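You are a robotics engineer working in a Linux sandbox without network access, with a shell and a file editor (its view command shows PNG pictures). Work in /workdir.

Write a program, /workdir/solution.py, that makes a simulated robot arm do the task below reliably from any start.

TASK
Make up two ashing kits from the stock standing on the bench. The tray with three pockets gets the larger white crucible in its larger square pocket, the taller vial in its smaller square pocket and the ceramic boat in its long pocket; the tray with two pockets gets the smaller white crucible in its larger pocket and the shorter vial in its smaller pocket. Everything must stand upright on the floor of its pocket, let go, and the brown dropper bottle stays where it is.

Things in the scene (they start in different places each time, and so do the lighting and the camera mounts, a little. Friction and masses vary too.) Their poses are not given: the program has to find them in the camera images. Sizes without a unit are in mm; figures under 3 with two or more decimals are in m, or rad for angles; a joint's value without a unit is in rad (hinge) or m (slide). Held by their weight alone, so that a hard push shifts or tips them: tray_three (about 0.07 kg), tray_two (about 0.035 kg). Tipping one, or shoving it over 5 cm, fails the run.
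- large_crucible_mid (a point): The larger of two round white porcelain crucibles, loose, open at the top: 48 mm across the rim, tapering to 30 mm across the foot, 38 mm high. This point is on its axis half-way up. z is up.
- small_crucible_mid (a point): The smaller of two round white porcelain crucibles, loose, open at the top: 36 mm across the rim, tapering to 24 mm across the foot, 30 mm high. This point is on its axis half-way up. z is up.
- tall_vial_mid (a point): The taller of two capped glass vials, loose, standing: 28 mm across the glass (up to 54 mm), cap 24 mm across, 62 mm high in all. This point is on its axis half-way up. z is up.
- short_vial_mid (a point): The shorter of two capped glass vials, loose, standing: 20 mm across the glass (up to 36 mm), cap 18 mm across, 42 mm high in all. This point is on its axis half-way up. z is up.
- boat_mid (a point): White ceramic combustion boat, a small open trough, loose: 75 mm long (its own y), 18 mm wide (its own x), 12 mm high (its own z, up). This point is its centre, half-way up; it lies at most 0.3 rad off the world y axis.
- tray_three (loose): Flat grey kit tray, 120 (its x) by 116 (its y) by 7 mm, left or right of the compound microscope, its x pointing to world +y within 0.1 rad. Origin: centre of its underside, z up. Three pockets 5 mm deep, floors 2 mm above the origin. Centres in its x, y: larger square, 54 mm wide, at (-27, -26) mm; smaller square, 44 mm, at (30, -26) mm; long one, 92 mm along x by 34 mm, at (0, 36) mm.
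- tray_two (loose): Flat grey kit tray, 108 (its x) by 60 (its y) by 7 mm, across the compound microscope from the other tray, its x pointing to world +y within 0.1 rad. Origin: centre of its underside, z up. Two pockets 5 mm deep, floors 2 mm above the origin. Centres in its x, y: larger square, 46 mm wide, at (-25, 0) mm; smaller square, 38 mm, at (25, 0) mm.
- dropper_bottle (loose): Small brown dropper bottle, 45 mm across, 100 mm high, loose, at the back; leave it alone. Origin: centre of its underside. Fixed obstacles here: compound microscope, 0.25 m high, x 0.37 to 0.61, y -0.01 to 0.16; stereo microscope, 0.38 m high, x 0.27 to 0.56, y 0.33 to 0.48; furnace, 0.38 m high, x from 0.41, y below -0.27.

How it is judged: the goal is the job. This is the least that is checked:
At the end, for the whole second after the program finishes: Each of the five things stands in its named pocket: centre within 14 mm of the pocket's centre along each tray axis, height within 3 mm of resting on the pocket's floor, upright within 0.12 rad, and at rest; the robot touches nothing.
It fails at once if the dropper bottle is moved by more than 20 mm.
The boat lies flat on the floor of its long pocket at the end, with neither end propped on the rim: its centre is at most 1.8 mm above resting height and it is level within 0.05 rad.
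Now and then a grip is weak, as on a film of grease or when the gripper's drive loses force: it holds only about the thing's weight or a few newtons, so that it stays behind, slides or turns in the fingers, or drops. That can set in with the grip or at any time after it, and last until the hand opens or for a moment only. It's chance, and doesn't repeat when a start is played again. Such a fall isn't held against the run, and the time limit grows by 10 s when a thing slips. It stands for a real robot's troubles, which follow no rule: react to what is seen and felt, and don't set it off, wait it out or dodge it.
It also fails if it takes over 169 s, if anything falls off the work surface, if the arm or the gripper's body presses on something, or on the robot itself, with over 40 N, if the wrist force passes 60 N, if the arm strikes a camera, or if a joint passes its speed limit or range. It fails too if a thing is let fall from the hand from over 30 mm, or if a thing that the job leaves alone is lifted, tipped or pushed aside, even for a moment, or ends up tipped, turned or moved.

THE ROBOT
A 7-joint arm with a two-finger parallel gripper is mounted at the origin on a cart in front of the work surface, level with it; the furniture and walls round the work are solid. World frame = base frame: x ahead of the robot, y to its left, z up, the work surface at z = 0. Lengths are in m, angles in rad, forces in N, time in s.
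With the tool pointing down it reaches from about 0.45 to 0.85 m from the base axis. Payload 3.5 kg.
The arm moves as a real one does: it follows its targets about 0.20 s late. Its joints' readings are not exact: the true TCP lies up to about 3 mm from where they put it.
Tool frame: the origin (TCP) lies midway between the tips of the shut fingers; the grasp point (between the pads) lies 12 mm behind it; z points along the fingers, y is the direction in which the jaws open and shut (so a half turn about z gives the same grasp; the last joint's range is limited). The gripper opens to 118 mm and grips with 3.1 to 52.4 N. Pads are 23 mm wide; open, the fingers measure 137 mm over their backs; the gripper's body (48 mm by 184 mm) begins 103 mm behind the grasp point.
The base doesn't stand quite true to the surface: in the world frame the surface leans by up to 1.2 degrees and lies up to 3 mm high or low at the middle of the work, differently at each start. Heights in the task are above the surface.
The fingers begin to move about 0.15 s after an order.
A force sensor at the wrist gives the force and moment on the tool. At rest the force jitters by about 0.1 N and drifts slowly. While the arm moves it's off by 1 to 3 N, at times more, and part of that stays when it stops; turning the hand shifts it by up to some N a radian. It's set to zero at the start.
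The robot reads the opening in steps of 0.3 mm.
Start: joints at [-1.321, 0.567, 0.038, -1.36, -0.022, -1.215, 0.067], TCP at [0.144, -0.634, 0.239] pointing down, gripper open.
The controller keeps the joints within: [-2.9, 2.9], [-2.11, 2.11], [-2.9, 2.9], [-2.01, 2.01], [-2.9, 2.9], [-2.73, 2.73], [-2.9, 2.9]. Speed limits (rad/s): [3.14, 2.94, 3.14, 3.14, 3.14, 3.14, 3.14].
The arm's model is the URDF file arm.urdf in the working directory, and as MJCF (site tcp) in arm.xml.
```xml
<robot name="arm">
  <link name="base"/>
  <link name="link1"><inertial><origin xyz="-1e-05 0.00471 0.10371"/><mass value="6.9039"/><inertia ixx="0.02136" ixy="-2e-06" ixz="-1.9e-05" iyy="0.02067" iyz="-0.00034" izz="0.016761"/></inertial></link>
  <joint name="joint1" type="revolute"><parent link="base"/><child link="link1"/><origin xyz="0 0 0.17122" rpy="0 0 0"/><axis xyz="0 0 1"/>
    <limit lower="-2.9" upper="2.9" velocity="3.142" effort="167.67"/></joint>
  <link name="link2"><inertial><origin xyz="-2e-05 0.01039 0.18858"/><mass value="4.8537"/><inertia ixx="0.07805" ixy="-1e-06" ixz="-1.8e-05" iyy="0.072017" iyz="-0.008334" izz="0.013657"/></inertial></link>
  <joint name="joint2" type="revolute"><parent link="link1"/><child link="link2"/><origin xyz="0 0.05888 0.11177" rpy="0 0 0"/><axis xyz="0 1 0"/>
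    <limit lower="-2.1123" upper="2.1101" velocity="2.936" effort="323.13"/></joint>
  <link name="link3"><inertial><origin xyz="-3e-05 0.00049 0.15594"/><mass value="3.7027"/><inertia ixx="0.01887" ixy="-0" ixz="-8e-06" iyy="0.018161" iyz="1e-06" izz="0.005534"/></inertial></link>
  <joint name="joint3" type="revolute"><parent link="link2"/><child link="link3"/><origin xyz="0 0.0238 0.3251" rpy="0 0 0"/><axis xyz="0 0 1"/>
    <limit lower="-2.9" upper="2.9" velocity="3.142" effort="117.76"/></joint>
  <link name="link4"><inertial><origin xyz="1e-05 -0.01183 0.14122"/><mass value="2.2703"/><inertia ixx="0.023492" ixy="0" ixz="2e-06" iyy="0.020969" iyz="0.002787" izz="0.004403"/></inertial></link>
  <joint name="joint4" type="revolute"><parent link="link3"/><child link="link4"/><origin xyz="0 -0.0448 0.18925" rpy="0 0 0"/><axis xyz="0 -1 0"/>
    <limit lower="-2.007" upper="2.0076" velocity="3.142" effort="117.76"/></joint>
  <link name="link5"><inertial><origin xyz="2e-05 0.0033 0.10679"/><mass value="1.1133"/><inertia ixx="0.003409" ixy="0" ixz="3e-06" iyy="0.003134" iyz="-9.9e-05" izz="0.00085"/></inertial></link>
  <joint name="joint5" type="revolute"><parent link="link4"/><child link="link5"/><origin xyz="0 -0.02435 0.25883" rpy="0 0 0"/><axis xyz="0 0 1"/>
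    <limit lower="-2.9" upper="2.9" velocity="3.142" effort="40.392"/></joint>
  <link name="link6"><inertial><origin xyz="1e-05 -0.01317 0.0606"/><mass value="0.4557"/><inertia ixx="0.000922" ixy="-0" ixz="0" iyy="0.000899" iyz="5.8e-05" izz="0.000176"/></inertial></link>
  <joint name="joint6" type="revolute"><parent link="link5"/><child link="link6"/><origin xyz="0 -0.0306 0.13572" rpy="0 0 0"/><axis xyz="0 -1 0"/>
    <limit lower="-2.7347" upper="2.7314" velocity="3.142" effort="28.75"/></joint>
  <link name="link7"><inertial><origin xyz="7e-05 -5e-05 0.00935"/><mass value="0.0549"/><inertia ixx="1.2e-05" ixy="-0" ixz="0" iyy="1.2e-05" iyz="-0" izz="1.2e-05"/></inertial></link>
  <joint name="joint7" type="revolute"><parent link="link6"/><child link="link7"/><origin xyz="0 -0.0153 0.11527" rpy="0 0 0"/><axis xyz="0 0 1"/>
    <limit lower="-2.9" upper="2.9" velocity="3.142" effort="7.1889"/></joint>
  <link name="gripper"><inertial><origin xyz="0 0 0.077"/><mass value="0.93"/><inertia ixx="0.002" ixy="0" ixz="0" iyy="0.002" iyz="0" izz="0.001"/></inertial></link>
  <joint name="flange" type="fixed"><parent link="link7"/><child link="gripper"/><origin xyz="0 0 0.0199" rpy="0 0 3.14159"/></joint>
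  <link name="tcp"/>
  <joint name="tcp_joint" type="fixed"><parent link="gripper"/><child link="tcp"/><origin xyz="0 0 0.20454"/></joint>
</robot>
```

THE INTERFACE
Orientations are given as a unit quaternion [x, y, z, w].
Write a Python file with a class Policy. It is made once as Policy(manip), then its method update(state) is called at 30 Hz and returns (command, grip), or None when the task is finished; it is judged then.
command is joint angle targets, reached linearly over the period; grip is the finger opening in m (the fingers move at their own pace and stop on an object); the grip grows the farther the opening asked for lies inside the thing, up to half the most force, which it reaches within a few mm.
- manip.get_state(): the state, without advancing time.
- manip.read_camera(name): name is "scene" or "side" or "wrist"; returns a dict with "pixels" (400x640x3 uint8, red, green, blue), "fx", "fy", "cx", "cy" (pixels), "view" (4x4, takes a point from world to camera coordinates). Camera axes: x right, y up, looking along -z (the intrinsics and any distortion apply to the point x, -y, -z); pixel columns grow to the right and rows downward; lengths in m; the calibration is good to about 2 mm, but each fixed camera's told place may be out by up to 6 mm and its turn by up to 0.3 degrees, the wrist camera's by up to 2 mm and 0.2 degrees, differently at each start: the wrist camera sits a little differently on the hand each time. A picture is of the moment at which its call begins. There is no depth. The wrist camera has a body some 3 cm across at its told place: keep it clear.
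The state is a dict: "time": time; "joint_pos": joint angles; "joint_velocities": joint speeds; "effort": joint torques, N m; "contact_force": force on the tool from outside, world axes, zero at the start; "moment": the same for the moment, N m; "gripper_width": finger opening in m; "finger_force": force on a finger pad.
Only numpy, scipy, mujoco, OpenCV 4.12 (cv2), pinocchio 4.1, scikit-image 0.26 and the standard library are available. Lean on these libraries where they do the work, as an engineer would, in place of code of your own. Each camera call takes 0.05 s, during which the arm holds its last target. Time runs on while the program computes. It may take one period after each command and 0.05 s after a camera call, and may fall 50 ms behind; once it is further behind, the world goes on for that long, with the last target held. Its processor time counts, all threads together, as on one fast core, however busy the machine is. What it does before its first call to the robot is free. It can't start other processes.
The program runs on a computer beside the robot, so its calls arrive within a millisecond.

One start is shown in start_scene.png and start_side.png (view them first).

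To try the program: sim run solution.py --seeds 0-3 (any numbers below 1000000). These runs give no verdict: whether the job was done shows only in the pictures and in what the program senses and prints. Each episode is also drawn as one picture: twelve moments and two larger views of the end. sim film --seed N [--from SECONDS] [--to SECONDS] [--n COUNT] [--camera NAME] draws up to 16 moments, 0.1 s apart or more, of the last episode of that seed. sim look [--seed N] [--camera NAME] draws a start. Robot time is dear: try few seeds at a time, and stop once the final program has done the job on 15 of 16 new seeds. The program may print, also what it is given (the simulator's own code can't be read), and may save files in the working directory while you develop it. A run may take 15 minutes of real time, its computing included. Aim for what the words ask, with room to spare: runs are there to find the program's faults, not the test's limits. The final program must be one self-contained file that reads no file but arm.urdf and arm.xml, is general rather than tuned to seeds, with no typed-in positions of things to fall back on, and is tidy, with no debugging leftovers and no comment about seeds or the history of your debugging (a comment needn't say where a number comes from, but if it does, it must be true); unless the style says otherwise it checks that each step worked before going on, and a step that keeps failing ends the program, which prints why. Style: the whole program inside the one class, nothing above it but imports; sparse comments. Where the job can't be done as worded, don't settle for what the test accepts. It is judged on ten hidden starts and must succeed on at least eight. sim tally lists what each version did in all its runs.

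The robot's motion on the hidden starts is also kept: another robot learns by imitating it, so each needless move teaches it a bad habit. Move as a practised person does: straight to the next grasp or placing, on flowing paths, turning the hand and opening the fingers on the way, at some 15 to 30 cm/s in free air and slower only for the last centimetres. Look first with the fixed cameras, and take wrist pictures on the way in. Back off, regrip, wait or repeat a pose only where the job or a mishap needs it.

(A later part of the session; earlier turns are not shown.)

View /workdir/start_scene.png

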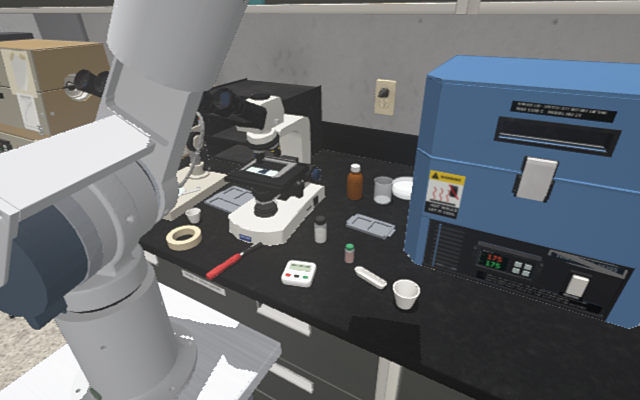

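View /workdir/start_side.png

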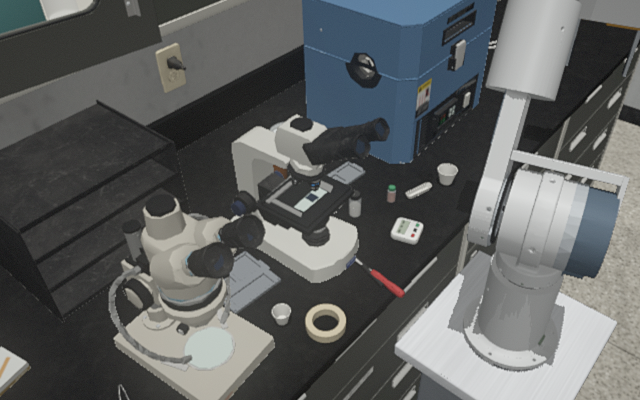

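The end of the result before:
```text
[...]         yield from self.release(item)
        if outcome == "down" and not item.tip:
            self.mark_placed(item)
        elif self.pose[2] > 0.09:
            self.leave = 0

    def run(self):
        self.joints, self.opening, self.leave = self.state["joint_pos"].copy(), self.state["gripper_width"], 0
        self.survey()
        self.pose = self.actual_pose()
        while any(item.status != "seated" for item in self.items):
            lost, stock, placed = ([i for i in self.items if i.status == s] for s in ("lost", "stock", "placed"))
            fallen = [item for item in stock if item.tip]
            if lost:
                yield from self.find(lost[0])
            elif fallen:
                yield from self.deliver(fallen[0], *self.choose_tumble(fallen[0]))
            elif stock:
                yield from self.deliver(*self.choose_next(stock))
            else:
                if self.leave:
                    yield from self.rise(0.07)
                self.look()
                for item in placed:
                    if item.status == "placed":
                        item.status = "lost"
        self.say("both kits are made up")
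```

```bash
cd /workdir && md5sum solution.py && time sim run solution.py --seeds 200-203
```

```text
bf2eb64a4894fdfaeac5af02109f2377  solution.py
seed 200: ran (42.63 s, 1.66 s of it while the program computed)
  peaks (forces smoothed over 0.04 s; joint_speed as a share of its limit): {'wrist_N': 13.7, 'joint_speed': 0.54}
  printed:
     10.0 s: the small crucible is seen 3 mm off the middle of its pocket
     16.9 s: the large crucible is seen 2 mm off the middle of its pocket
     21.6 s: the tall vial is seen 2 mm off the middle of its pocket
     34.3 s: the short vial is seen 0 mm off the middle of its pocket
     41.2 s: the boat is seen 3 mm off the middle of its pocket
     41.2 s: both kits are made up
seed 201: ran (33.88 s, 0.43 s of it while the program computed)
  peaks (forces smoothed over 0.04 s; joint_speed as a share of its limit): {'wrist_N': 15.1, 'joint_speed': 0.55}
  printed:
      8.5 s: the small crucible is seen 2 mm off the middle of its pocket
     15.5 s: the tall vial is seen 2 mm off the middle of its pocket
     20.1 s: the boat is seen 0 mm off the middle of its pocket
     24.9 s: the large crucible is seen 1 mm off the middle of its pocket
     32.5 s: the short vial is seen 1 mm off the middle of its pocket
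     32.5 s: both kits are made up
seed 202: ran (36.73 s, 0.45 s of it while the program computed)
  peaks (forces smoothed over 0.04 s; joint_speed as a share of its limit): {'wrist_N': 12.21, 'joint_speed': 0.55}
  printed:
      8.2 s: the tall vial is seen 1 mm off the middle of its pocket
     12.8 s: the boat is seen 0 mm off the middle of its pocket
     20.9 s: the short vial is seen 3 mm off the middle of its pocket
     27.4 s: the large crucible is seen 0 mm off the middle of its pocket
     35.4 s: the small crucible is seen 1 mm off the middle of its pocket
     35.4 s: both kits are made up
seed 203: ran (50.22 s, 0.8 s of it while the program computed)
  peaks (forces smoothed over 0.04 s; joint_speed as a share of its limit): {'wrist_N': 22.38, 'joint_speed': 0.54}
  printed:
      6.8 s: the large crucible has slipped in the fingers
      7.6 s: the large crucible is seen 9 mm off the middle of its pocket, but touched down high; taking it up again
     12.2 s: the boat is seen 1 mm off the middle of its pocket
     16.4 s: the tall vial is seen 3 mm off the middle of its pocket, but touched down high; taking it up again
     21.4 s: the large crucible is seen 2 mm off the middle of its pocket
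     23.8 s: the grip on the tall vial is weak; setting it down
     29.5 s: the tall vial is seen 7 mm off the middle of its pocket
     37.0 s: the small crucible is seen 2 mm off the middle of its pocket
     39.2 s: the grip on the short vial is weak; setting it down
     48.8 s: the short vial is seen 1 mm off the middle of its pocket
     48.8 s: both kits are made up
seed 200 drawn, picture: /workdir/pics/film_63_200.png
seed 201 drawn, picture: /workdir/pics/film_63_201.png
seed 202 drawn, picture: /workdir/pics/film_63_202.png
seed 203 drawn, picture: /workdir/pics/film_63_203.png
4 run

real	4m8.224s
user	0m0.110s
sys	0m0.037s
```

View /workdir/pics/film_63_203.png

View /workdir/pics/film_63_200.png

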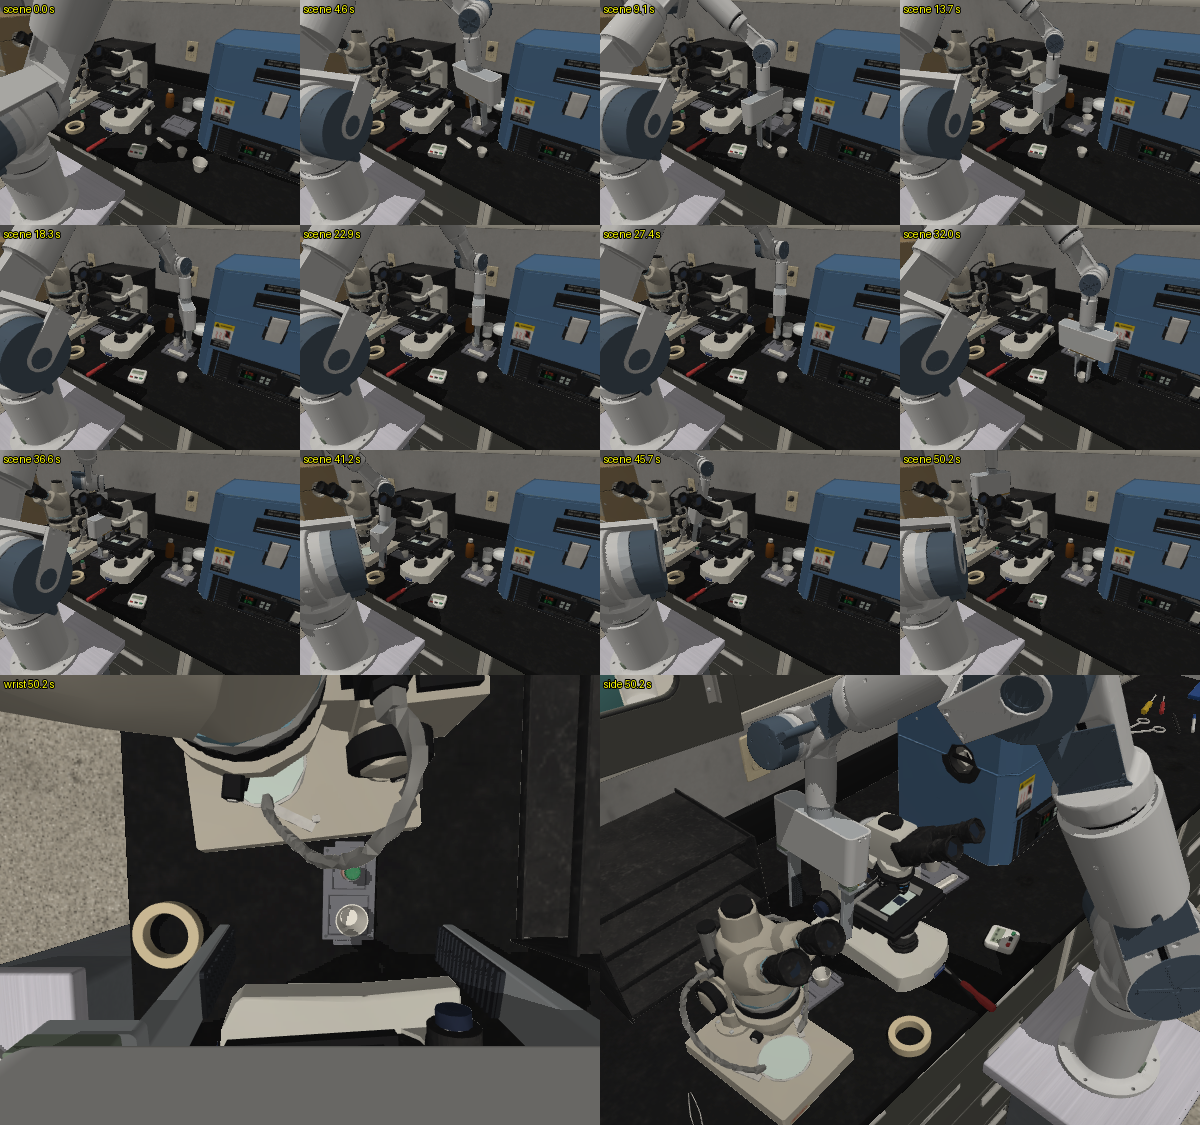

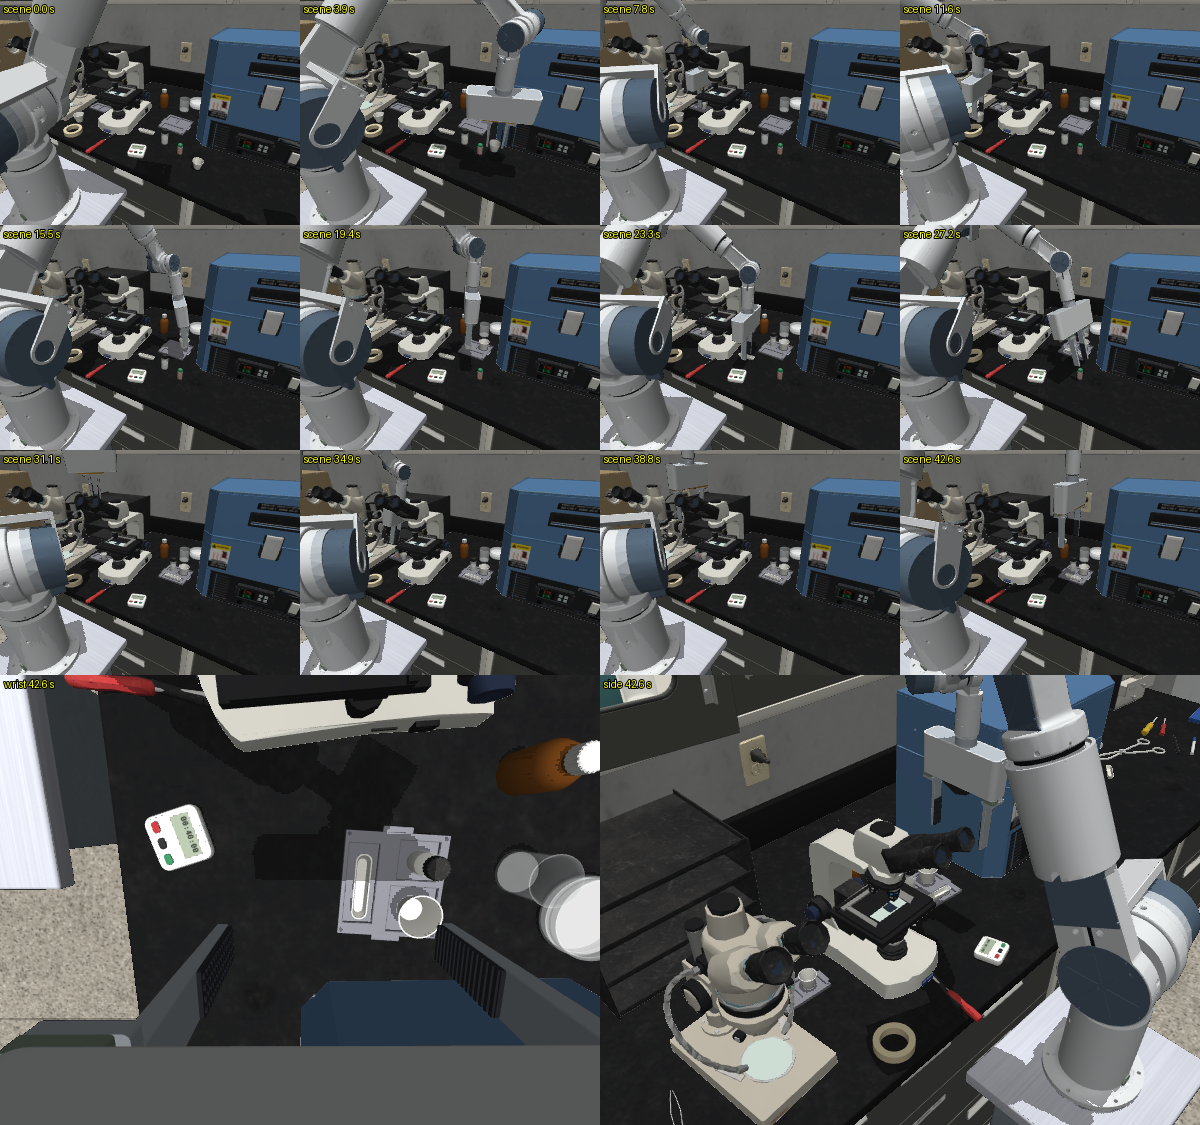

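```bash
cd /workdir && sed -n 218,425p solution.py
```

```bash
cd /workdir && sed -n 425,780p solution.py
```

```bash
cd /workdir && sed -n 780,890p solution.py; cat dev/tail.py; sim film --seed 203 --from 13.5 --to 17 --n 16 --camera wrist
```

```text
        length = np.hypot(*edge.T) + 1e-9
        run = np.cumsum(length)
        at = (np.arange(count) + 0.5) / count * run[-1]
        i = np.searchsorted(run, at)
        share = ((run[i] - at) / length[i])[:, None]
        points = thing.points[hull[i]] * share + thing.points[hull[i + 1]] * (1 - share)
        normals = edge[i, ::-1] * [1, -1] / length[i, None]
        keep = np.ones(count, bool)
        if thing.kind == "tray":  # the handles in the middle of its ends are not in the model
            keep = np.abs(points[:, 1]) > 0.022
        return points[keep] @ attitude.T, normals[keep]

    def in_sight(self, cam, points):
        """Whether the wrist camera sees each point past the fixed obstacles."""
        if cam.name != "wrist":
            return np.ones(len(points), bool)
        ray = (points - cam.eye)[:, None] + 1e-9
        a, b = (self.FIXED[:, :3] - cam.eye) / ray, (self.FIXED[:, 3:6] - cam.eye) / ray
        enter, leave = np.minimum(a, b).max(2), np.maximum(a, b).min(2)
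        return ~np.any((enter < leave) & (leave > 0) & (enter < 0.95), axis=1)

    def contrast(self, cam, thing, inside, outside, uv):
        """Log brightness step. Against the bench a thing is brighter; against a tray an item is faint either way."""
        step = np.log((inside + 5) / (outside + 5))
        if thing.kind == "tray" or thing.status == "stock" and not thing.support:
            return step
        return np.where(self.sample(cam.trays, uv), 2 * np.abs(step), step)

    def match(self, cam, thing, centres, attitude, reach=1.3, full=0.6):
        """For each of some nearby centres, how well the outline parts bright from dark (0 to 1)."""
        middle = centres.mean(0)
        offsets, normals = self.outline(cam, thing, middle, attitude, 32)
        shape = self.project(cam, middle + offsets) - self.project(cam, middle)
        uv = self.project(cam, centres)[:, None] + shape
        inside, outside = (self.sample(cam.grey, uv + k * normals) for k in (-reach, reach))
        visible = (self.sample(cam.hidden, uv, 1) == 0) & self.in_sight(cam, middle + offsets)
        step = np.clip(self.contrast(cam, thing, inside, outside, uv) / full, -0.3, 1) * visible
        return step.sum(1) / np.maximum(visible.sum(1), 0.6 * len(normals))

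    def find_edges(self, cam, thing, uv, normals, reach):
        """Distance along each normal to the strongest bright-to-dark step, and whether there is one."""
        steps = np.arange(-reach - 2, reach + 2.1, 0.5)
        line = uv[:, None] + steps[:, None] * normals[:, None]
        value = self.sample(cam.grey, line)
        contrast = self.contrast(cam, thing, value[:, 2:-6], value[:, 6:-2], line[:, 4:-4])
        best = (contrast - 0.03 * np.abs(steps[4:-4])).argmax(1)
        rows = np.arange(len(uv))
        window = best[:, None] + np.arange(1, 7)
        drop = value[rows[:, None], window] - value[rows[:, None], window + 1]
        drop = np.maximum(drop * np.sign(drop.sum(1, keepdims=True)), 1e-3)
        shift = (drop * (steps[window] + 0.25)).sum(1) / drop.sum(1)
        return shift, contrast[rows, best] > 0.3, self.sample(cam.hidden, line[:, 4:-4], 1).max(1) == 0

    def measure(self, cam, thing, start=None):
        """Fits the thing's outline to one picture; a good fit updates the filter."""
        slot, prior, wrist = thing.slot, self.mean.copy(), cam.name == "wrist"
        centre, attitude = self.centre(thing), self.attitude(thing)
        depth = -self.to_camera(cam, centre)[2]
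        if depth < 0.1 or np.any(np.abs(self.project(cam, centre) - [320, 200]) > [320, 200]):
            return False
        doubt = np.sqrt(self.cov[slot[:2], slot[:2]].max())
        if start is None:
            span = np.clip(3 * doubt, 0.005, 0.03)
            centres = centre + np.mgrid[-span:span:15j, -span:span:15j, 0:1].reshape(3, -1).T
            score = self.match(cam, thing, centres, attitude, max(1.3, span / 7 * cam.fx / depth))
            start = centres[(score - 0.1 * np.linalg.norm(centres - centre, axis=1) / span).argmax()]
        self.mean[slot[:2]] = start[:2]
        cov = self.cov.copy()
        cov[slot[:4], slot[:4]] += np.square([0.0005, 0.0005, 0.0001, 0.005])
        for reach, scale in ((4, 2.0), (3, 1.0), (3, 0.6), (3, 0.6)):
            centre, attitude = self.centre(thing), self.attitude(thing)
            offsets, normals = self.outline(cam, thing, centre, attitude)
            uv, slack = self.project(cam, centre + offsets), np.zeros(len(offsets))
            if thing.kind == "tray":  # a side wall may look like tray or like bench: aim half-way up it
                offsets = offsets - np.outer(np.minimum(offsets @ attitude[:, 2], 0), attitude[:, 2])
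                uv, foot = self.project(cam, centre + offsets), uv
                slack = np.abs(((uv - foot) * normals).sum(1))
            shift, found, visible = self.find_edges(cam, thing, uv, normals, reach)
            visible &= self.in_sight(cam, centre + offsets)
            found &= visible
            if found.sum() < 12:
                self.mean = prior
                return False
            offsets, error, slack = offsets[found], shift[found] - self.mean[slot[4]], slack[found]
            p = self.to_camera(cam, centre + offsets)
            flat = normals[found] * [cam.fx, -cam.fy] / -p[:, 2:]
            by_camera = np.c_[flat, (flat * p[:, :2]).sum(1) / -p[:, 2]]
            by_world = by_camera @ cam.view[:3, :3]
            jac = np.zeros((len(p), len(prior)))
            jac[:, cam.slot] = np.c_[by_camera, np.cross(p, by_camera)]
            jac[:, slot] = np.c_[by_world, np.cross(offsets, by_world)[:, 2], np.ones(len(p))]
            noise = np.diag((0.5 + 3 * slack) ** 2 * (1 + (error / (scale + slack)) ** 2) ** 2)
            noise += 0.0006 ** 2 * by_world @ by_world.T
            gain = np.linalg.solve(jac @ cov @ jac.T + noise, jac @ cov).T
            self.mean = prior + gain @ (error + jac @ (self.mean - prior))
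        share, enough = (0.4, 0.6) if not wrist else (0.6, 0.45 if doubt < 0.004 else 0.7)
        if (np.abs(error) < 1 + slack).sum() < share * max(visible.sum(), enough * len(visible)):
            self.mean = prior
            return False
        self.cov = cov - gain @ jac @ cov
        self.cov = (self.cov + self.cov.T) / 2
        return True

    def rim_match(self, cam, item, centres, attitudes):
        """How clearly the item's rim or cap shows at each pose, on any background, and how much is in view."""
        rim = centres[:, None] + item.rim @ attitudes.transpose(0, 2, 1)
        uv = self.project(cam, rim)
        normals = (np.roll(uv, 1, 1) - np.roll(uv, -1, 1))[..., ::-1] * [1, -1]
        normals /= np.linalg.norm(normals, axis=2, keepdims=True) + 1e-9
        normals *= np.sign((normals * (uv - uv.mean(1, keepdims=True))).sum(2, keepdims=True))
        inside, outside = (np.log(self.sample(cam.pixels, uv + k * normals) + 8.0) for k in (-1.3, 1.3))
        step = inside - outside
        if item.name == "short vial":  # green cap
            step = step[..., 1] - step[..., 0]
        elif item.name == "tall vial":  # black cap
            step = np.abs(step[..., 0]) if item is self.held else -step[..., 0]
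        else:
            step = step[..., 0]
        mask = cam.hidden if self.held and self.held is not item else cam.fingers
        visible = (self.sample(mask, uv, 1) == 0) & self.in_sight(cam, rim[len(rim) // 2])
        seen = visible.sum(1)
        return (np.tanh(step / 0.2) * visible).sum(1) / np.maximum(seen, 12), seen / len(item.rim)

    def lip(self, cam, item, centre, attitude):
        """How much brighter the rim is than the wall just inside it: above zero for a vessel that is open side up."""
        inward = np.cross([0, 0, 1], np.roll(item.rim, -1, 0) - np.roll(item.rim, 1, 0))
        inward /= np.linalg.norm(inward, axis=1, keepdims=True)
        uv = self.project(cam, centre + np.array([item.rim + d * inward for d in (0.001, 0.003)]) @ attitude.T)
        rim, wall = np.log(self.sample(cam.grey, uv) + 8)
        visible = self.sample(cam.fingers, uv, 1).max(0) == 0
        return (rim - wall) @ visible / max(visible.sum(), 12)

    def score_map(self, cam, thing, grid, allowed, attitudes, reach=1.3):
        """Best match, and the attitude that gives it, for a thing resting at each grid point."""
        score, choice = np.zeros(allowed.shape), np.zeros(allowed.shape, int)
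        rows, cols = np.nonzero(allowed)
        cell = rows // 32 * 100 + cols // 32
        for key in np.flatnonzero(np.bincount(cell) > 5):
            at = rows[cell == key], cols[cell == key]
            each = np.array([self.match(cam, thing, grid[at] - [0, 0, (thing.points @ a[2]).min()], a, reach)
                             for a in attitudes])
            score[at], choice[at] = each.max(0), each.argmax(0)
        return score, choice

    def bench_grid(self, step, margin):
        """Grid over the reachable bench, and which points are `margin` clear of the fixed obstacles."""
        grid = np.stack(np.meshgrid(np.arange(0.22, 0.66, step), np.arange(-0.48, 0.33, step), [0.0],
                                    indexing="ij"), -1)[:, :, 0]
        free = np.ones(grid.shape[:2], bool)
        for box in self.FIXED[self.FIXED[:, 2] < 0]:
            free &= np.maximum(box[:2] - grid[..., :2], grid[..., :2] - box[3:5]).max(2) > margin + box[6]
        grid[..., 2] = self.bench_height(grid)
        return grid, free

    def small_bright(self, cam, points):
        """Whether each point is seen on a bright patch no wider than the largest item."""
        floor = cv2.morphologyEx(cam.grey, cv2.MORPH_OPEN, np.ones((2 * [71 if cam.name == "wrist" else 33]), np.uint8))
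        return self.sample(cam.grey / (floor + 5), self.project(cam, points)) > 1.5

    def is_green(self, cam, points):
        pixels = self.sample(cam.pixels, self.project(cam, points)).astype(float)
        return pixels[..., 1] > 1.25 * pixels[..., 0] + 8

    def survey(self):
        """Finds the trays and the items with the two fixed cameras."""
        cams = [self.picture("scene"), self.picture("side")]
        grid, free = self.bench_grid(0.005, 0.04)
        free &= grid[..., 0] > self.COMPOUND[0] + 0.04
        yaws = np.pi / 2 + np.array([-0.06, 0.06])
        maps = {t.name: [self.score_map(c, t, grid, free, [self.bench_turn(y) for y in yaws], 2) for c in cams]
                for t in self.trays}
        left = grid[..., 1] > self.COMPOUND[1]
        total = {name: sum(maximum_filter(s, 5) + 0.1 * s for s, _ in pair) for name, pair in maps.items()}
        sides = max(([left, ~left], [~left, left]),
                    key=lambda sides: sum(total[t.name][s].max() for t, s in zip(self.trays, sides)))
        found = [(t, grid, maps[t.name], yaws, np.unravel_index((total[t.name] * s).argmax(), s.shape))
                 for t, s in zip(self.trays, sides)]

        grid, free = self.bench_grid(0.003, 0.01)
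        allowed = [free & self.small_bright(c, grid + [0, 0, 0.012]) for c in cams]
        options = []
        for item in self.items:
            yaws = np.array([-0.22, 0, 0.22] if item.kind == "boat" else [0])
            pair = [self.score_map(c, item, grid, a, [self.bench_turn(y) for y in yaws]) for c, a in zip(cams, allowed)]
            for cam, (score, _) in zip(cams, pair):
                score[self.is_green(cam, grid + [0, 0, item.height - 0.002]) != (item.name == "short vial")] *= 0.5
            options.append((sum(maximum_filter(s, 9) + 0.1 * s for s, _ in pair), item, pair, yaws))
        while options:
            total, item, pair, yaws = options.pop(int(np.argmax([o[0].max() for o in options])))
            at = np.unravel_index(total.argmax(), total.shape)
            if total[at] < 0.9:
                raise RuntimeError(f"the {item.name} is not to be seen on the bench")
            found.insert(0, (item, grid, pair, yaws, at))
            for other in options:
                other[0][np.linalg.norm(grid - grid[at], axis=2) < 0.05] = 0

        for thing, grid, pair, yaws, at in found[::-1]:
            near = np.linalg.norm(grid - grid[at], axis=2) < 0.025
            peaks = [np.unravel_index((s * near).argmax(), s.shape) for s, _ in pair]
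            best = int(np.argmax([s[p] for (s, _), p in zip(pair, peaks)]))
            self.introduce(thing, grid[at], yaws[pair[best][1][peaks[best]]], 0.03)
            for i in (best, 1 - best):
                drop = cams[i].eye - grid[peaks[i]]
                self.measure(cams[i], thing, grid[peaks[i]] + drop * self.bench_height(grid[at]) / drop[2])

    # ---- Kinematics and clearance

    def forward(self, joints):
```

```text
    def forward(self, joints):
        """Origins and axes of the seven links and of the TCP, for each row of joint angles."""
        origins, axes = np.empty((len(joints), 8, 3)), np.empty((len(joints), 8, 9))
        for i, q in enumerate(joints):
            self.data.qpos = q
            mujoco.mj_kinematics(self.model, self.data)
            origins[i], axes[i] = self.data.xpos[1:], self.data.xmat[1:]
            origins[i, -1] = self.data.site_xpos[0]
        return origins, axes.reshape(-1, 8, 3, 3)

    def hand_axes(self, poses):
        upright = Rotation.from_euler("ZYX", poses[..., 3:6].reshape(-1, 3) + [0, 0, np.pi]).as_matrix()
        return (self.bench_turn(0) @ upright).reshape(*poses.shape[:-1], 3, 3)

    def inverse(self, poses, guess=None, give=0.0):
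        """Joint angles and link frames for each pose. With `give`, the elbow swings out as joint 4 nears its limit."""
        wanted = self.hand_axes(poses)
        if guess is None:
            wrist = poses[:, :3] - 0.34 * wanted[..., 2]
            bearing, swing = np.arctan2(wrist[:, 1], wrist[:, 0]), poses[:, 6]
            guess = np.outer(swing, [-0.7, -0.15, 1, 0, -0.8, 0, 0.6]) + [0, 0.6, 0, -1.8, 0, -0.8, 0]
            guess[:, 0] += bearing
            guess[:, 6] += bearing - poses[:, 3]
        q = guess.copy()
        origins, axes = np.empty((len(q), 8, 3)), np.empty((len(q), 8, 3, 3))
        left = np.arange(len(q))
        for _ in range(10):
            origins[left], axes[left] = self.forward(q[left])
            turn = Rotation.from_matrix(wanted[left] @ axes[left, -1].transpose(0, 2, 1)).as_rotvec()
            bend = (-q[left, 3] - 1.993) / 0.002
            error = np.c_[poses[left, :3] - origins[left, -1], turn,
                          poses[left, 6] - q[left, 2] - give * np.logaddexp(0, bend)]
            far = np.abs(error).max(1) > 2e-5
            left, error, bend = left[far], error[far], bend[far]
            if not len(left):
                break
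            hinge = np.einsum("njab,jb->nja", axes[left, :7], self.model.jnt_axis)
            jac = np.zeros((len(left), 7, 7))
            jac[:, :3] = np.cross(hinge, origins[left, -1:] - origins[left, :7]).transpose(0, 2, 1)
            jac[:, 3:6] = hinge.transpose(0, 2, 1)
            jac[:, 6, 2], jac[:, 6, 3] = 1, -give / 0.002 * expit(bend)
            step = np.linalg.solve(jac, error[..., None])[..., 0]
            q[left] += step / np.maximum(1, np.abs(step).max(1, keepdims=True) / 0.5)
        return q, origins, axes

    def gaps(self, origins, axes, spheres, boxes):
        """Least distance from the spheres, in each of the frames, to upright boxes with rounded sides."""
        p = origins[:, None] + spheres[:, :3] @ axes.transpose(0, 2, 1)
        z = p[..., 2] - self.bench_height(p)
        x, y = p[..., 0] + self.mean[1] * z, p[..., 1] + self.mean[2] * z
        least = np.full(z.shape, 1.0)
        for x0, y0, z0, x1, y1, z1, radius in boxes:
            dx, dy, dz = np.maximum(x0 - x, x - x1), np.maximum(y0 - y, y - y1), np.maximum(z0 - z, z - z1)
            side = np.sqrt(np.maximum(dx, 0) ** 2 + np.maximum(dy, 0) ** 2) + np.minimum(np.maximum(dx, dy), 0) - radius
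            least = np.minimum(least, np.sqrt(np.maximum(side, 0) ** 2 + np.maximum(dz, 0) ** 2)
                               + np.minimum(np.maximum(side, dz), 0))
        return (least - spheres[:, 3]).min(1)

    def hand_clearance(self, poses, opening, others):
        """Clearance of the hand and its load. Gaps to loose items count double: they are known better."""
        tips = [(x, side * (opening / 2 + 0.005), z, 0.005 - z / 12)
                for x in (-0.006, 0.006) for side in (-1, 1) for z in (-0.004, -0.03, -0.06)]
        if self.held:
            tips += [(*p, 0.001) for p in self.held.offset + self.held.points[::4] @ self.held.turn.T]
        loose = []
        for item in others:
            centre, radius = self.centre(item), item.width / 2
            extent = np.abs(item.points @ self.attitude(item).T).max(0)
            core = np.maximum(extent[:2] - radius, 0)
            top = centre[2] - self.bench_height(centre) + extent[2]
            loose.append([*centre[:2] - core, -1, *centre[:2] + core, top, radius])
        frames = poses[:, :3], self.hand_axes(poses)
        gap = np.minimum(self.gaps(*frames, np.r_[self.hand, tips], self.FIXED),
                         2 * self.gaps(*frames, np.array(tips), loose))
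        if np.abs(poses[:, 4]).max() > 0.5:
            gap = np.minimum(gap, self.gaps(*frames, self.hand, np.r_[self.BELOW, np.reshape(loose, (-1, 7))]))
        return gap

    def arm_clearance(self, poses, guess=None):
        """Joint angles, the arm's clearance, and the room to the joint limits on a like scale."""
        q, origins, axes = self.inverse(poses, guess)
        gap = np.min([self.gaps(origins[:, 5], axes[:, 5], self.hub, np.r_[self.FIXED, self.BELOW]),
                      self.gaps(origins[:, 4], axes[:, 4], self.forearm, self.FIXED),
                      self.gaps(origins[:, 2], axes[:, 2], self.upper_arm, self.FIXED)], 0)
        spare = np.minimum(([2.8, 2.0, 1.3, 1.978, 2.8, 2.6, 2.8] - np.abs(q)).min(1), -0.2 - q[:, 5])
        return q, gap, self.ROOM + spare - 10 * np.linalg.norm(origins[:, -1] - poses[:, :3], axis=1)

    # ---- Choosing grips

    @staticmethod
    def dip(lean):
        """How far a leaning fingertip's corner lies below the TCP."""
        return 0.009 * np.abs(np.sin(lean))

    def pinch_pose(self, pinch, depth, floor, style):
        """The pose with the pads on `pinch` and the fingertips `depth` beyond it, but not below `floor`."""
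        lean = style[..., 1:2]
        pose = np.concatenate([np.zeros_like(style[..., :3]), style], -1)
        depth = np.minimum(depth, (pinch[2] - floor - self.dip(lean)) / np.maximum(np.cos(lean), 0.5))
        pose[..., :3] = pinch + depth * self.hand_axes(pose)[..., 2]
        return pose

    def grasp_pose(self, item, style):
        """The hand's pose round an item, for styles (yaw, lean, roll, joint 3)."""
        centre = self.centre(item)
        pinch = centre + self.attitude(item)[:, 2] * (item.pinch - item.height / 2)
        floor = self.bench_height(centre) + (0.008 if item.support else 0.003 if item.tip else 0.0015)
        if item.tip:
            return self.pinch_pose(centre if item.square else pinch, 0.012, floor, style)
        # The boat is so low that leaning must not cost any depth, or the pads catch only its rim.
        fingertips = item.fingertips - self.dip(style[..., 1:2]) * (item.kind == "boat")
        return self.pinch_pose(pinch, 0.02, np.maximum(floor, pinch[2] - item.pinch + fingertips), style)

    def place_pose(self, item, style):
        pose = self.grasp_pose(item, style)
        pose[..., :3] += self.seat(item) - self.centre(item)
        return pose

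    def spot_pose(self, item, style):
        floor = self.bench_height(self.OPEN_SPOT)
        return self.pinch_pose(np.r_[self.OPEN_SPOT, floor + max(item.pinch, 0.014)], 0.008, floor, style)

    @staticmethod
    def grip_width(item):
        """item.square is the hand's yaw less the item's: at zero the jaws shut along the axis it tips about."""
        if not item.tip:
            return item.width
        if not item.square:
            return np.ptp(item.points[:, 1])
        return item.height if item.tip < 3 else item.width

    @staticmethod
    def half_turns(angle):
        """The angle less the nearest whole number of half turns."""
        return (angle + np.pi / 2) % np.pi - np.pi / 2

    def skew(self, item, yaw):
        """How far the jaws are from square to the boat or a lying item, which swings into line as they shut."""
        return self.half_turns(yaw - self.yaw(item) - item.square) * (item.kind == "boat" or 0 < item.tip < 3)

    def style_costs(self, item, where, leans, yaws, swings):
        """For each lean and yaw, the best style and how cramped or strained it is."""
        styles = np.array([(y, lean, 0, s) for lean in leans for y in yaws for s in swings])
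        poses, opening, others = where(item, styles), self.grip_width(item) + 2 * self.FINGER_GAP, self.others(item)
        gap = np.repeat(self.hand_clearance(poses[::len(swings)], opening, others), len(swings))
        roomy = gap > 0
        gap[roomy] = np.min([gap[roomy], *self.arm_clearance(poses[roomy])[1:]], 0)
        cost = (np.maximum(0.028 - gap, 0) / 0.007) ** 2 + 1e3 * (gap <= 0)
        cost += (styles[:, 1] / (1.5 if item.tip else 0.35)) ** 2 + 0.5 * np.abs(styles[:, 3] + 0.45)
        if where == self.grasp_pose:
            cost += (self.skew(item, styles[:, 0]) / 0.18) ** 2
            # A hand that is hemmed in toward the tray on this side would have to climb out.
            toward = min((self.centre(t) - self.centre(item) for t in self.trays), key=np.linalg.norm)
            poses[:, :3] += 0.035 * toward / max(np.linalg.norm(toward), 0.1) + [0, 0, 0.04]
            cost += 3 * np.repeat(self.hand_clearance(poses[::len(swings)], opening, []) < 0.005, len(swings))
        cost = cost.reshape(-1, len(swings))
        best = styles.reshape(-1, len(swings), 4)[np.arange(len(cost)), cost.argmin(1)]
        return best.reshape(len(leans), -1, 4), cost.min(1).reshape(len(leans), -1)

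    def across(self, a, b):
        return (a[1] > self.COMPOUND[1]) != (b[1] > self.COMPOUND[1])

    def travel(self, a, yaws_a, b, yaws_b):
        """Roughly the seconds from a to b for each pair of yaws; on the way over the microscope turning is cheap."""
        turn = np.abs(np.subtract.outer(yaws_a, yaws_b))
        return 4 * np.linalg.norm(a[:2] - b[:2]) + (2.5 + 0.6 * turn if self.across(a, b) else 1.3 * turn)

    def options(self, item, grasp_grid, place_grid):
        """Cost and styles for each pair of grasp and place yaws, with much the same lean so that it stays upright."""
        grasps, grasp_cost = self.style_costs(item, self.grasp_pose, *grasp_grid)
        places, place_cost = self.style_costs(item, self.place_pose, *place_grid)
        tilt = np.subtract.outer(grasp_grid[0], place_grid[0]) / (0.02 if item.kind == "boat" else 0.035)
        total = grasp_cost[:, None, :, None] + place_cost[None, :, None] + tilt[..., None, None] ** 2
        total = total.reshape(-1, *total.shape[2:])
        (i, j), (g, p) = np.divmod(total.argmin(0), len(places)), np.indices(total.shape[1:])
        cost = total.min(0) + self.travel(self.centre(item), grasp_grid[1], self.seat(item), place_grid[1])
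        return SimpleNamespace(cost=cost, grasp=grasps[i, g], place=places[j, p])

    def choose_next(self, todo):
        """The item to move next and the hand styles for it, from the cheapest way through all that are left."""
        def spread(centre, step, count):
            return centre + step * np.arange(-count, count + 1)

        stale = [item for item in todo if item.options]
        for item in todo:
            yaws = 2 * [spread(0, np.pi / 10, 7)]
            if item.kind == "boat":
                square = np.pi / 2 + self.half_turns(self.yaw(item))
                yaws = np.r_[spread(square, 0.2, 5), spread(square - np.pi, 0.2, 5)], self.yaw(item.tray) - [0, np.pi]
            item.options = item.options or self.options(
                item, *[(spread(-0.13, 0.065, 4), y, [-1.2, -0.95, -0.65, -0.2, 0.3]) for y in yaws])

        @functools.cache
        def onward(first, rest):
            """Cost for each pair of the first item's yaws, with the best way through the rest."""
            mine = todo[first].options
            after = [(self.travel(self.seat(todo[first]), mine.place[0, :, 0], self.centre(todo[n]),
                                  todo[n].options.grasp[:, 0, 0]) + onward(n, rest - {n}).min(1)).min(1) for n in rest]
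            return mine.cost + (np.min(after, 0) if rest else 0)

        totals = [onward(n, frozenset(range(len(todo))) - {n})
                  + self.travel(self.centre(item), item.options.grasp[:, 0, 0], self.pose, self.pose[3:4])
                  for n, item in enumerate(todo)]
        if len(todo) == len(self.items):  # the outermost item lies on the way in, and is awkward to come back to
            nearest = np.argmin([np.linalg.norm(self.centre(item) - self.pose[:3]) for item in todo])
            totals[nearest] -= 100
        item, total = min(zip(todo, totals), key=lambda pair: pair[1].min())
        at = np.unravel_index(total.argmin(), total.shape)
        expected = item.options.cost[at]
        fine = self.options(item, *[
            (spread(style[1], 0.022, 2), spread(style[0], 0.08, count), spread(style[3], 0.08, 2))
            for style, count in ((item.options.grasp[at], 2), (item.options.place[at], 2 * (item.kind != "boat")))])
        total = fine.cost + self.travel(self.centre(item), fine.grasp[:, 0, 0], self.pose, self.pose[3:4])
        at = np.unravel_index(total.argmin(), total.shape)
        if fine.cost[at] > expected + 8 and any(item is other for other in stale):  # its neighbours have changed
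            item.options = None
            return self.choose_next([item])
        if total[at] > 1e3:
            raise RuntimeError(f"there is no room for the hand to move the {item.name}")
        return item, fine.grasp[at], fine.place[at]

    def choose_tumble(self, item):
        """Styles to take a fallen item and lean the hand over until it stands, or at least to move it into the open."""
        leans, swings, found = np.arange(-0.6, 0.61, 0.1), [-1.2, -0.9, -0.5, 0.0, 0.4], []
        for square in (0,) if item.kind == "crucible" else (0, np.pi / 2):
            item.square = square
            skews = np.linspace(-0.6, 0.6, 5) * (2 if item.tip > 3 and item.kind == "crucible" else 1)
            if item.kind == ("vial" if square else "boat"):  # taken by its ends, it would not swing into line
                skews = [0]
            for yaw in np.add.outer(self.half_turns(self.yaw(item) + square) + np.pi * np.arange(-1, 2), skews).flat:
                grasps, costs = self.style_costs(item, self.grasp_pose, leans, [yaw], swings)
                top_side = 1 if item.tip > 3 else np.sign(np.cos(yaw - self.yaw(item)))
                for grasp, cost in zip(grasps[:, 0], costs[:, 0]):
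                    found.append((cost + 25, grasp, square, grasp[1], np.array([-1.2, -0.9]) + square))
                    if not square:
                        lean = grasp[1] - top_side * (1.2 if item.tip > 3 else item.tip - 0.12)
                        found.append((cost, grasp, square, lean, np.array([0.8, 1.1, 1.4]) - np.pi * (top_side < 0)))
        best = 1e3, None, None, 0
        for cost, grasp, square, lean, yaws in sorted(found, key=lambda f: f[0]):
            if cost < best[0] and abs(lean) < 1.45:
                item.square = square
                places, costs = self.style_costs(item, self.spot_pose, [lean], yaws, [-0.5, 0.0])
                best = min(best, (cost + costs.min(), grasp, places[0, costs.argmin()], square), key=lambda b: b[0])
        _, grasp, place, item.square = best
        if grasp is None:
            raise RuntimeError(f"the {item.name} has fallen where the hand cannot take hold of it")
        return grasp, place

    # ---- Paths

    def route(self, goal, leave, arrive, opening, others):
        """Straight up by `leave`, along a short smooth spline that keeps clear, and straight down by `arrive`."""
        count, scale = 11, np.array([1, 1, 1, 0.1, 0.4, 0.4, 0.06])
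        knots = np.clip(np.arange(-3, count + 1) / (count - 3), 0, 1)
        basis = BSpline.design_matrix(np.linspace(0, 1, 90), knots, 3).toarray()
        ends = np.array([self.pose, goal])
        ends[:, 2] += leave, arrive
        control = np.r_[ends[:1], np.linspace(*ends, count - 2), ends[1:]]
        control[[1, -2], 2] += np.minimum([leave, arrive], 0.02)
        slope, bend = np.diff(np.eye(count), 1, 0), np.diff(np.eye(count), 2, 0)
        stiffness = slope.T @ slope + 1.5 * bend.T @ bend
        # In these coordinates the spline's energy is a plain sum of squares about its relaxed shape.
        control[2:-2] -= np.linalg.solve(stiffness[2:-2, 2:-2], stiffness[2:-2] @ control)
        modes = np.zeros((count, count - 4))
        modes[2:-2] = np.linalg.inv(np.linalg.cholesky(stiffness[2:-2, 2:-2])).T
        free = np.eye(7)[[0, 1, 2, 3, 4, 6]] / scale

        def spline(x):
            return basis @ (control + modes @ x.reshape(-1, 6) @ free)

        def room(poses, guess=None):
            q, *arm = self.arm_clearance(poses, guess)
            floor = poses[:, 2] - self.bench_height(poses) - 0.015 - (self.held.fingertips if self.held else 0)
            return np.stack([self.hand_clearance(poses, opening, others), floor, *arm], 1), q

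        at_ends = room(ends)[0]
        from_ends = np.linalg.norm(ends[0, :3] - ends[1, :3]) * np.abs(np.linspace(0, 1, len(basis))[:, None] - [0, 1])
        need = np.minimum(self.ROOM, (at_ends - 0.002 + 0.12 * from_ends[..., None]).min(1))
        # The optimiser's last variable lets the clearance fall short at a price, so that it makes no wild detours.
        unit, last = 0.06, np.eye(6 * (count - 4) + 1)[-1]

        @functools.lru_cache(4)
        def spare(*x):
            poses = spline(np.array(x))
            gaps, q = room(poses)
            return gaps - need, poses, q

        def slack(v):
            return np.r_[spare(*v[:-1])[0].reshape(-1, 3, 4).min(1).ravel() + unit * v[-1], v[-1]]

        def slack_slope(v):
            here, poses, q = spare(*v[:-1])
            rows = np.arange(0, len(here), 3) + here.min(1).reshape(-1, 3).argmin(1)
            there = room((poses[rows] + 0.001 * free[:, None]).reshape(-1, 7), np.tile(q[rows], (6, 1)))[0]
            slope = (there.reshape(6, -1, 4) - (here + need)[rows]) / 0.001
            slope = np.einsum("dnk,nm->nkmd", slope, basis[rows] @ modes).reshape(4 * len(rows), -1)
            return np.r_[np.c_[slope, np.full(len(slope), unit)], last[None]]

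        def shortfall(x):
            return max(-spare(*x)[0].min(), 0)

        def cost(x):
            short = max(shortfall(x) - 0.002, 0)
            return x @ x / 2 + short + (short / unit) ** 2 / 2

        def good_enough(v):
            tried.append(v[:-1])
            if abs(tried[-1] @ tried[-1] - tried[-2] @ tried[-2]) < 0.008 and slack(v).min() > -0.0025:
                raise StopIteration

        def arch(height, pull):
            """A first guess that goes over at `height`, drawn toward the front of the bench by `pull`."""
            if not height:
                return np.zeros(6 * (count - 4))
            shape = np.r_[ends[:1], np.linspace(*ends, count - 6), ends[1:]]
            shape[:, 2] = np.maximum(height * np.array([0.55, 1, 1, 1, 1, 1, 0.55]), shape[:, 2])
            shape[:, 0] -= pull * np.maximum(shape[:, 0] - 0.45, 0)
            return np.linalg.solve(modes[2:-2], (shape - control[2:-2]) @ np.linalg.pinv(free)).ravel()

        best = None
        for height, pull in [(0, 0)] * (not self.across(*ends)) + [(0.42, 0.6), (0.34, 0.3), (0.42, 0), (0.46, 1)]:
            x = arch(height, pull)
            if height or shortfall(x) > 0.003:
                tried = [x]
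                with contextlib.suppress(StopIteration):
                    minimize(lambda v: v @ v / 2 + unit * v[-1], np.r_[x, 0], jac=lambda v: v + unit * last,
                             method="SLSQP", constraints={"type": "ineq", "fun": slack, "jac": slack_slope},
                             callback=good_enough, options={"maxiter": 12})
                x = min(tried[:1] + tried[-3:], key=cost)
            if best is None or cost(x) < cost(best):
                best = x
            if shortfall(best) < 0.007:
                break
        gap = room(spline(best))[0].min(0)
        if np.any(gap < np.minimum(0.003, at_ends.min(0) - 0.003)):
            raise RuntimeError("there is no clear path for the hand")
        return np.r_[[self.pose], spline(best), [goal]]

    def schedule(self, path, creep=0.0):
        """The path sampled once a period: brisk in free air, slow at the end, and slowest for `creep`."""
        q = self.inverse(path)[0]
        run = np.r_[0, np.cumsum(np.linalg.norm(np.diff(path, axis=0) * [1, 1, 1, 0.1, 0.1, 0.1, 0.05], axis=1) + 1e-9)]
        s = np.linspace(0, run[-1], int(run[-1] / 0.0005) + 3)
        rate = np.abs(np.gradient(interp1d(run, q, axis=0)(s), s, axis=0)).max(1)
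        speed = np.minimum(0.3, 1.6 / (maximum_filter(rate, 31) + 1e-6))
        speed = np.minimum(speed, np.sqrt(1.6 * s) + 0.02)
        line = gaussian_filter1d(interp1d(run, path[:, :3], axis=0)(s), 16, axis=0, mode="nearest")
        curve = np.linalg.norm(np.gradient(np.gradient(line, s, axis=0), s, axis=0), axis=1)
        speed = np.minimum(speed, np.maximum(0.12, 1 / np.sqrt(maximum_filter(curve, 41) + 1e-6)))
        left = np.maximum(s[-1] - s - creep, 0)
        speed = np.minimum(speed, np.minimum(np.sqrt(1.2 * left), 5 * left) + (0.006 if creep else 0.025))
        times = np.r_[0, np.cumsum(np.diff(s) * 2 / (speed[1:] + speed[:-1]))]
        ticks = np.arange(-4, times[-1] / self.DT + 6) * self.DT
        plan = gaussian_filter1d(interp1d(run, path, axis=0)(np.interp(ticks, times, s)), 2, axis=0, mode="nearest")
        return plan + 0.07 * np.gradient(plan, self.DT, axis=0)  # leads by part of the arm's lag, which cuts corners
```

```text

    # ---- Moving

    def aim(self, pose):
        joints = self.inverse(pose[None], self.joints[None], give=0.08)[0][0]
        self.pose, self.joints = pose, self.joints + np.clip(joints - self.joints, -0.2, 0.2)

    def actual_pose(self):
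        q = self.state["joint_pos"]
        origins, axes = self.forward(q[None])
        angles = Rotation.from_matrix(self.bench_turn(0).T @ axes[0, -1] * [1, -1, -1]).as_euler("ZYX")
        return np.r_[origins[0, -1], angles, q[2]]

    def tcp(self):
        return self.forward(self.state["joint_pos"][None])[0][0, -1]

    def follow(self, plan, target=None, opening=None, halt=None):
        """Plays a schedule, taking wrist pictures and bending toward target(). False if halt() cut it short."""
        goal = target() if target else None
        offset, wanted, eased = np.zeros((3, 7))
        duration = (len(plan) - 1) * self.DT
        distance = np.linalg.norm(plan[:, :3] - plan[-1, :3], axis=1)
        last = np.argmax(distance < 0.03) * self.DT
        looks = list(np.linspace(min(0.65, last), last, int(np.clip(last / 0.4, 1, 8)))) if target else []
        at = interp1d(np.arange(len(plan)) * self.DT, plan, axis=0, bounds_error=False, fill_value=(plan[0], plan[-1]))
        t, clock = 0.0, np.inf
        while t < duration or np.abs(wanted - offset)[:3].max() > 0.0003:
            if looks and t >= looks[0]:
                looks.pop(0)
                self.look()
                wanted = target() - goal
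            now = self.manip.get_state()["time"]
            step, clock = np.clip(now - clock, self.DT, self.DT + 0.05), now
            # An item that has slipped may hang low, so it is brought down slowly from higher up.
            wary = self.held and self.held.slipped and np.linalg.norm(at(t)[:3] - plan[-1, :3]) < 0.034
            t += step * (min(1, 0.0005 / (np.linalg.norm((at(t + self.DT) - at(t))[:3]) + 1e-6)) if wary else 1)
            eased += (wanted - eased) * step * 9
            offset += (eased - offset) * step * 9
            if opening and self.tcp()[2] > plan[0, 2] + self.leave - 0.015:
                self.opening = opening
            # The target stands still during a picture, so it leads a little just before one.
            self.aim(at(t + (0.025 if looks and t >= looks[0] else 0)) + offset)
            yield
            if halt and halt():
                return False
        return True

    def settle(self, within):
        for _ in range(15):
            if np.linalg.norm(self.tcp() - self.pose[:3]) < within:
                break
            yield

    # ---- Watching

    def look(self):
        cam = self.picture("wrist")
        if self.held and not self.held.tip:
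            self.check_grip(cam, self.held)
        for thing in self.trays + [item for item in self.items if item.status == "stock"]:
            self.measure(cam, thing)
        for item in self.items:
            if item.status == "placed":
                self.check_seat(cam, item)

    def check_grip(self, cam, item):
        """Follows the boat's skew in the pads, and notices an item that has slid down or swung."""
        def scores(shifts, turns):
            turns = Rotation.from_rotvec(turns).as_matrix()
            return self.rim_match(cam, item, cam.tcp + (item.offset + shifts) @ cam.axes.T,
                                  cam.axes @ turns @ item.turn)[0], turns

        up = cam.axes[2]
        if item.kind == "boat":
            side, skew = np.mgrid[-0.002:0.002:5j, -0.24:0.24:25j].reshape(2, -1)
            score, turns = scores(np.outer(side, [0, 1, 0]), np.outer(skew, up))
            best = (score - 0.5 * np.abs(skew) - 30 * np.abs(side)).argmax()
            if score[best] > 0.7:
                item.offset, item.turn = item.offset + [0, side[best], 0], turns[best] @ item.turn
        slide, swing = np.mgrid[-0.004:0.024:15j, -0.42:0.42:15j].reshape(2, -1)
        score, _ = scores(-np.outer(slide, up), np.outer(swing, [0, 1, 0]))
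        unmoved = score[(np.abs(slide) < 0.003) & (np.abs(swing) < 0.07)].max()
        item.slipped |= score.max() > max(0.8, unmoved + 0.35)

    def check_seat(self, cam, item):
        """Looks for the item's top over its pocket. If it is there it is seated, unless it touched down
        high enough to be propped on the pocket's edge: then it is taken up again."""
        seat, tray, boat = self.seat(item), item.tray, item.kind == "boat"
        if not 0.1 < -self.to_camera(cam, seat)[2] < 0.45:
            return False
        square = np.mgrid[-1:1:21j, -1:1:21j, 0:1].reshape(3, -1).T @ self.attitude(tray).T
        for skew in (0, -0.04, 0.04, -0.08, 0.08, -0.12, 0.12, -0.16, 0.16) if boat else (0,):
            centres = seat + square * (item.play - 0.03 * abs(skew))
            attitude = self.bench_turn(self.yaw(tray) + np.pi / 2 + skew)
            score, seen = self.rim_match(cam, item, centres, attitude[None])
            if seen[len(seen) // 2] < 0.6:
                return False
            centre, score = centres[score.argmax()], score.max()
            lip = 0.08 if item.kind == "vial" else self.lip(cam, item, centre, attitude)
            if lip > 0.05 and score + min(lip, 0.2) > 0.66:
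                self.introduce(item, centre, self.yaw(tray) + np.pi / 2 + skew, 0.002, self.POCKET_FLOOR)
                item.status = "stock" if item.propped else "seated"
                self.say(f"the {item.name} is seen {1000 * np.linalg.norm(centre - seat):.0f} mm off the middle of its "
                         + ("pocket, but touched down high; taking it up again" if item.propped else "pocket"))
                return True
        return False

    def spot(self, item):
        """Searches one wrist picture for a fallen item, upright or not; the fixed cameras help to tell which."""
        cam, *fixed = (self.picture(name) for name in self.CAMERAS[::-1])
        if self.check_seat(cam, item):


import pickle, time
np.set_printoptions(precision=4, suppress=True, linewidth=170)
Base = Policy
class Tap:
    def __init__(s, m): s.m = m; s.pics = []; s.key = None
    def get_state(s): return s.m.get_state()
    def read_camera(s, n):
        st = s.m.get_state(); c = s.m.read_camera(n)
        if s.key is None: s.key = int(abs(c['view'][0, 3]) * 1e7) % 100000
        s.pics.append((n, st, c, s.p.mean.copy(), s.p.held and (s.p.held.name, s.p.held.offset.copy(), s.p.held.turn.copy()))); return c
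class Policy(Base):
    def __init__(s, m):
        s.tap = Tap(m); s.tap.p = s; s.log = []; s.notes = []; super().__init__(s.tap)
    def note(s, *a):
        s.notes.append(f"{s.tap.get_state()['time']:6.2f} " + ' '.join(map(str, a)))
    def update(s, st):
        r = None
        try:
            r = super().update(st)
        finally:
            if r is not None: s.log.append((st, r[0].copy(), r[1], s.held and s.held.name))
            if r is None or len(s.log) % 300 == 0:
                if r is None:
                    for n in ('scene', 'side', 'wrist'): s.tap.read_camera(n)
                    pickle.dump((s.log, s.tap.pics if len(s.tap.pics) < 78 else s.tap.pics[:73] + s.tap.pics[-3:]), open(f'/workdir/data/run_{s.tap.key}.pkl', 'wb')); print('key', s.tap.key)
                open(f'/workdir/data/run_{s.tap.key}.txt', 'w').write('\n'.join(s.notes) + '\n')
        return r
picture: /workdir/pics/part_13_203.png
```

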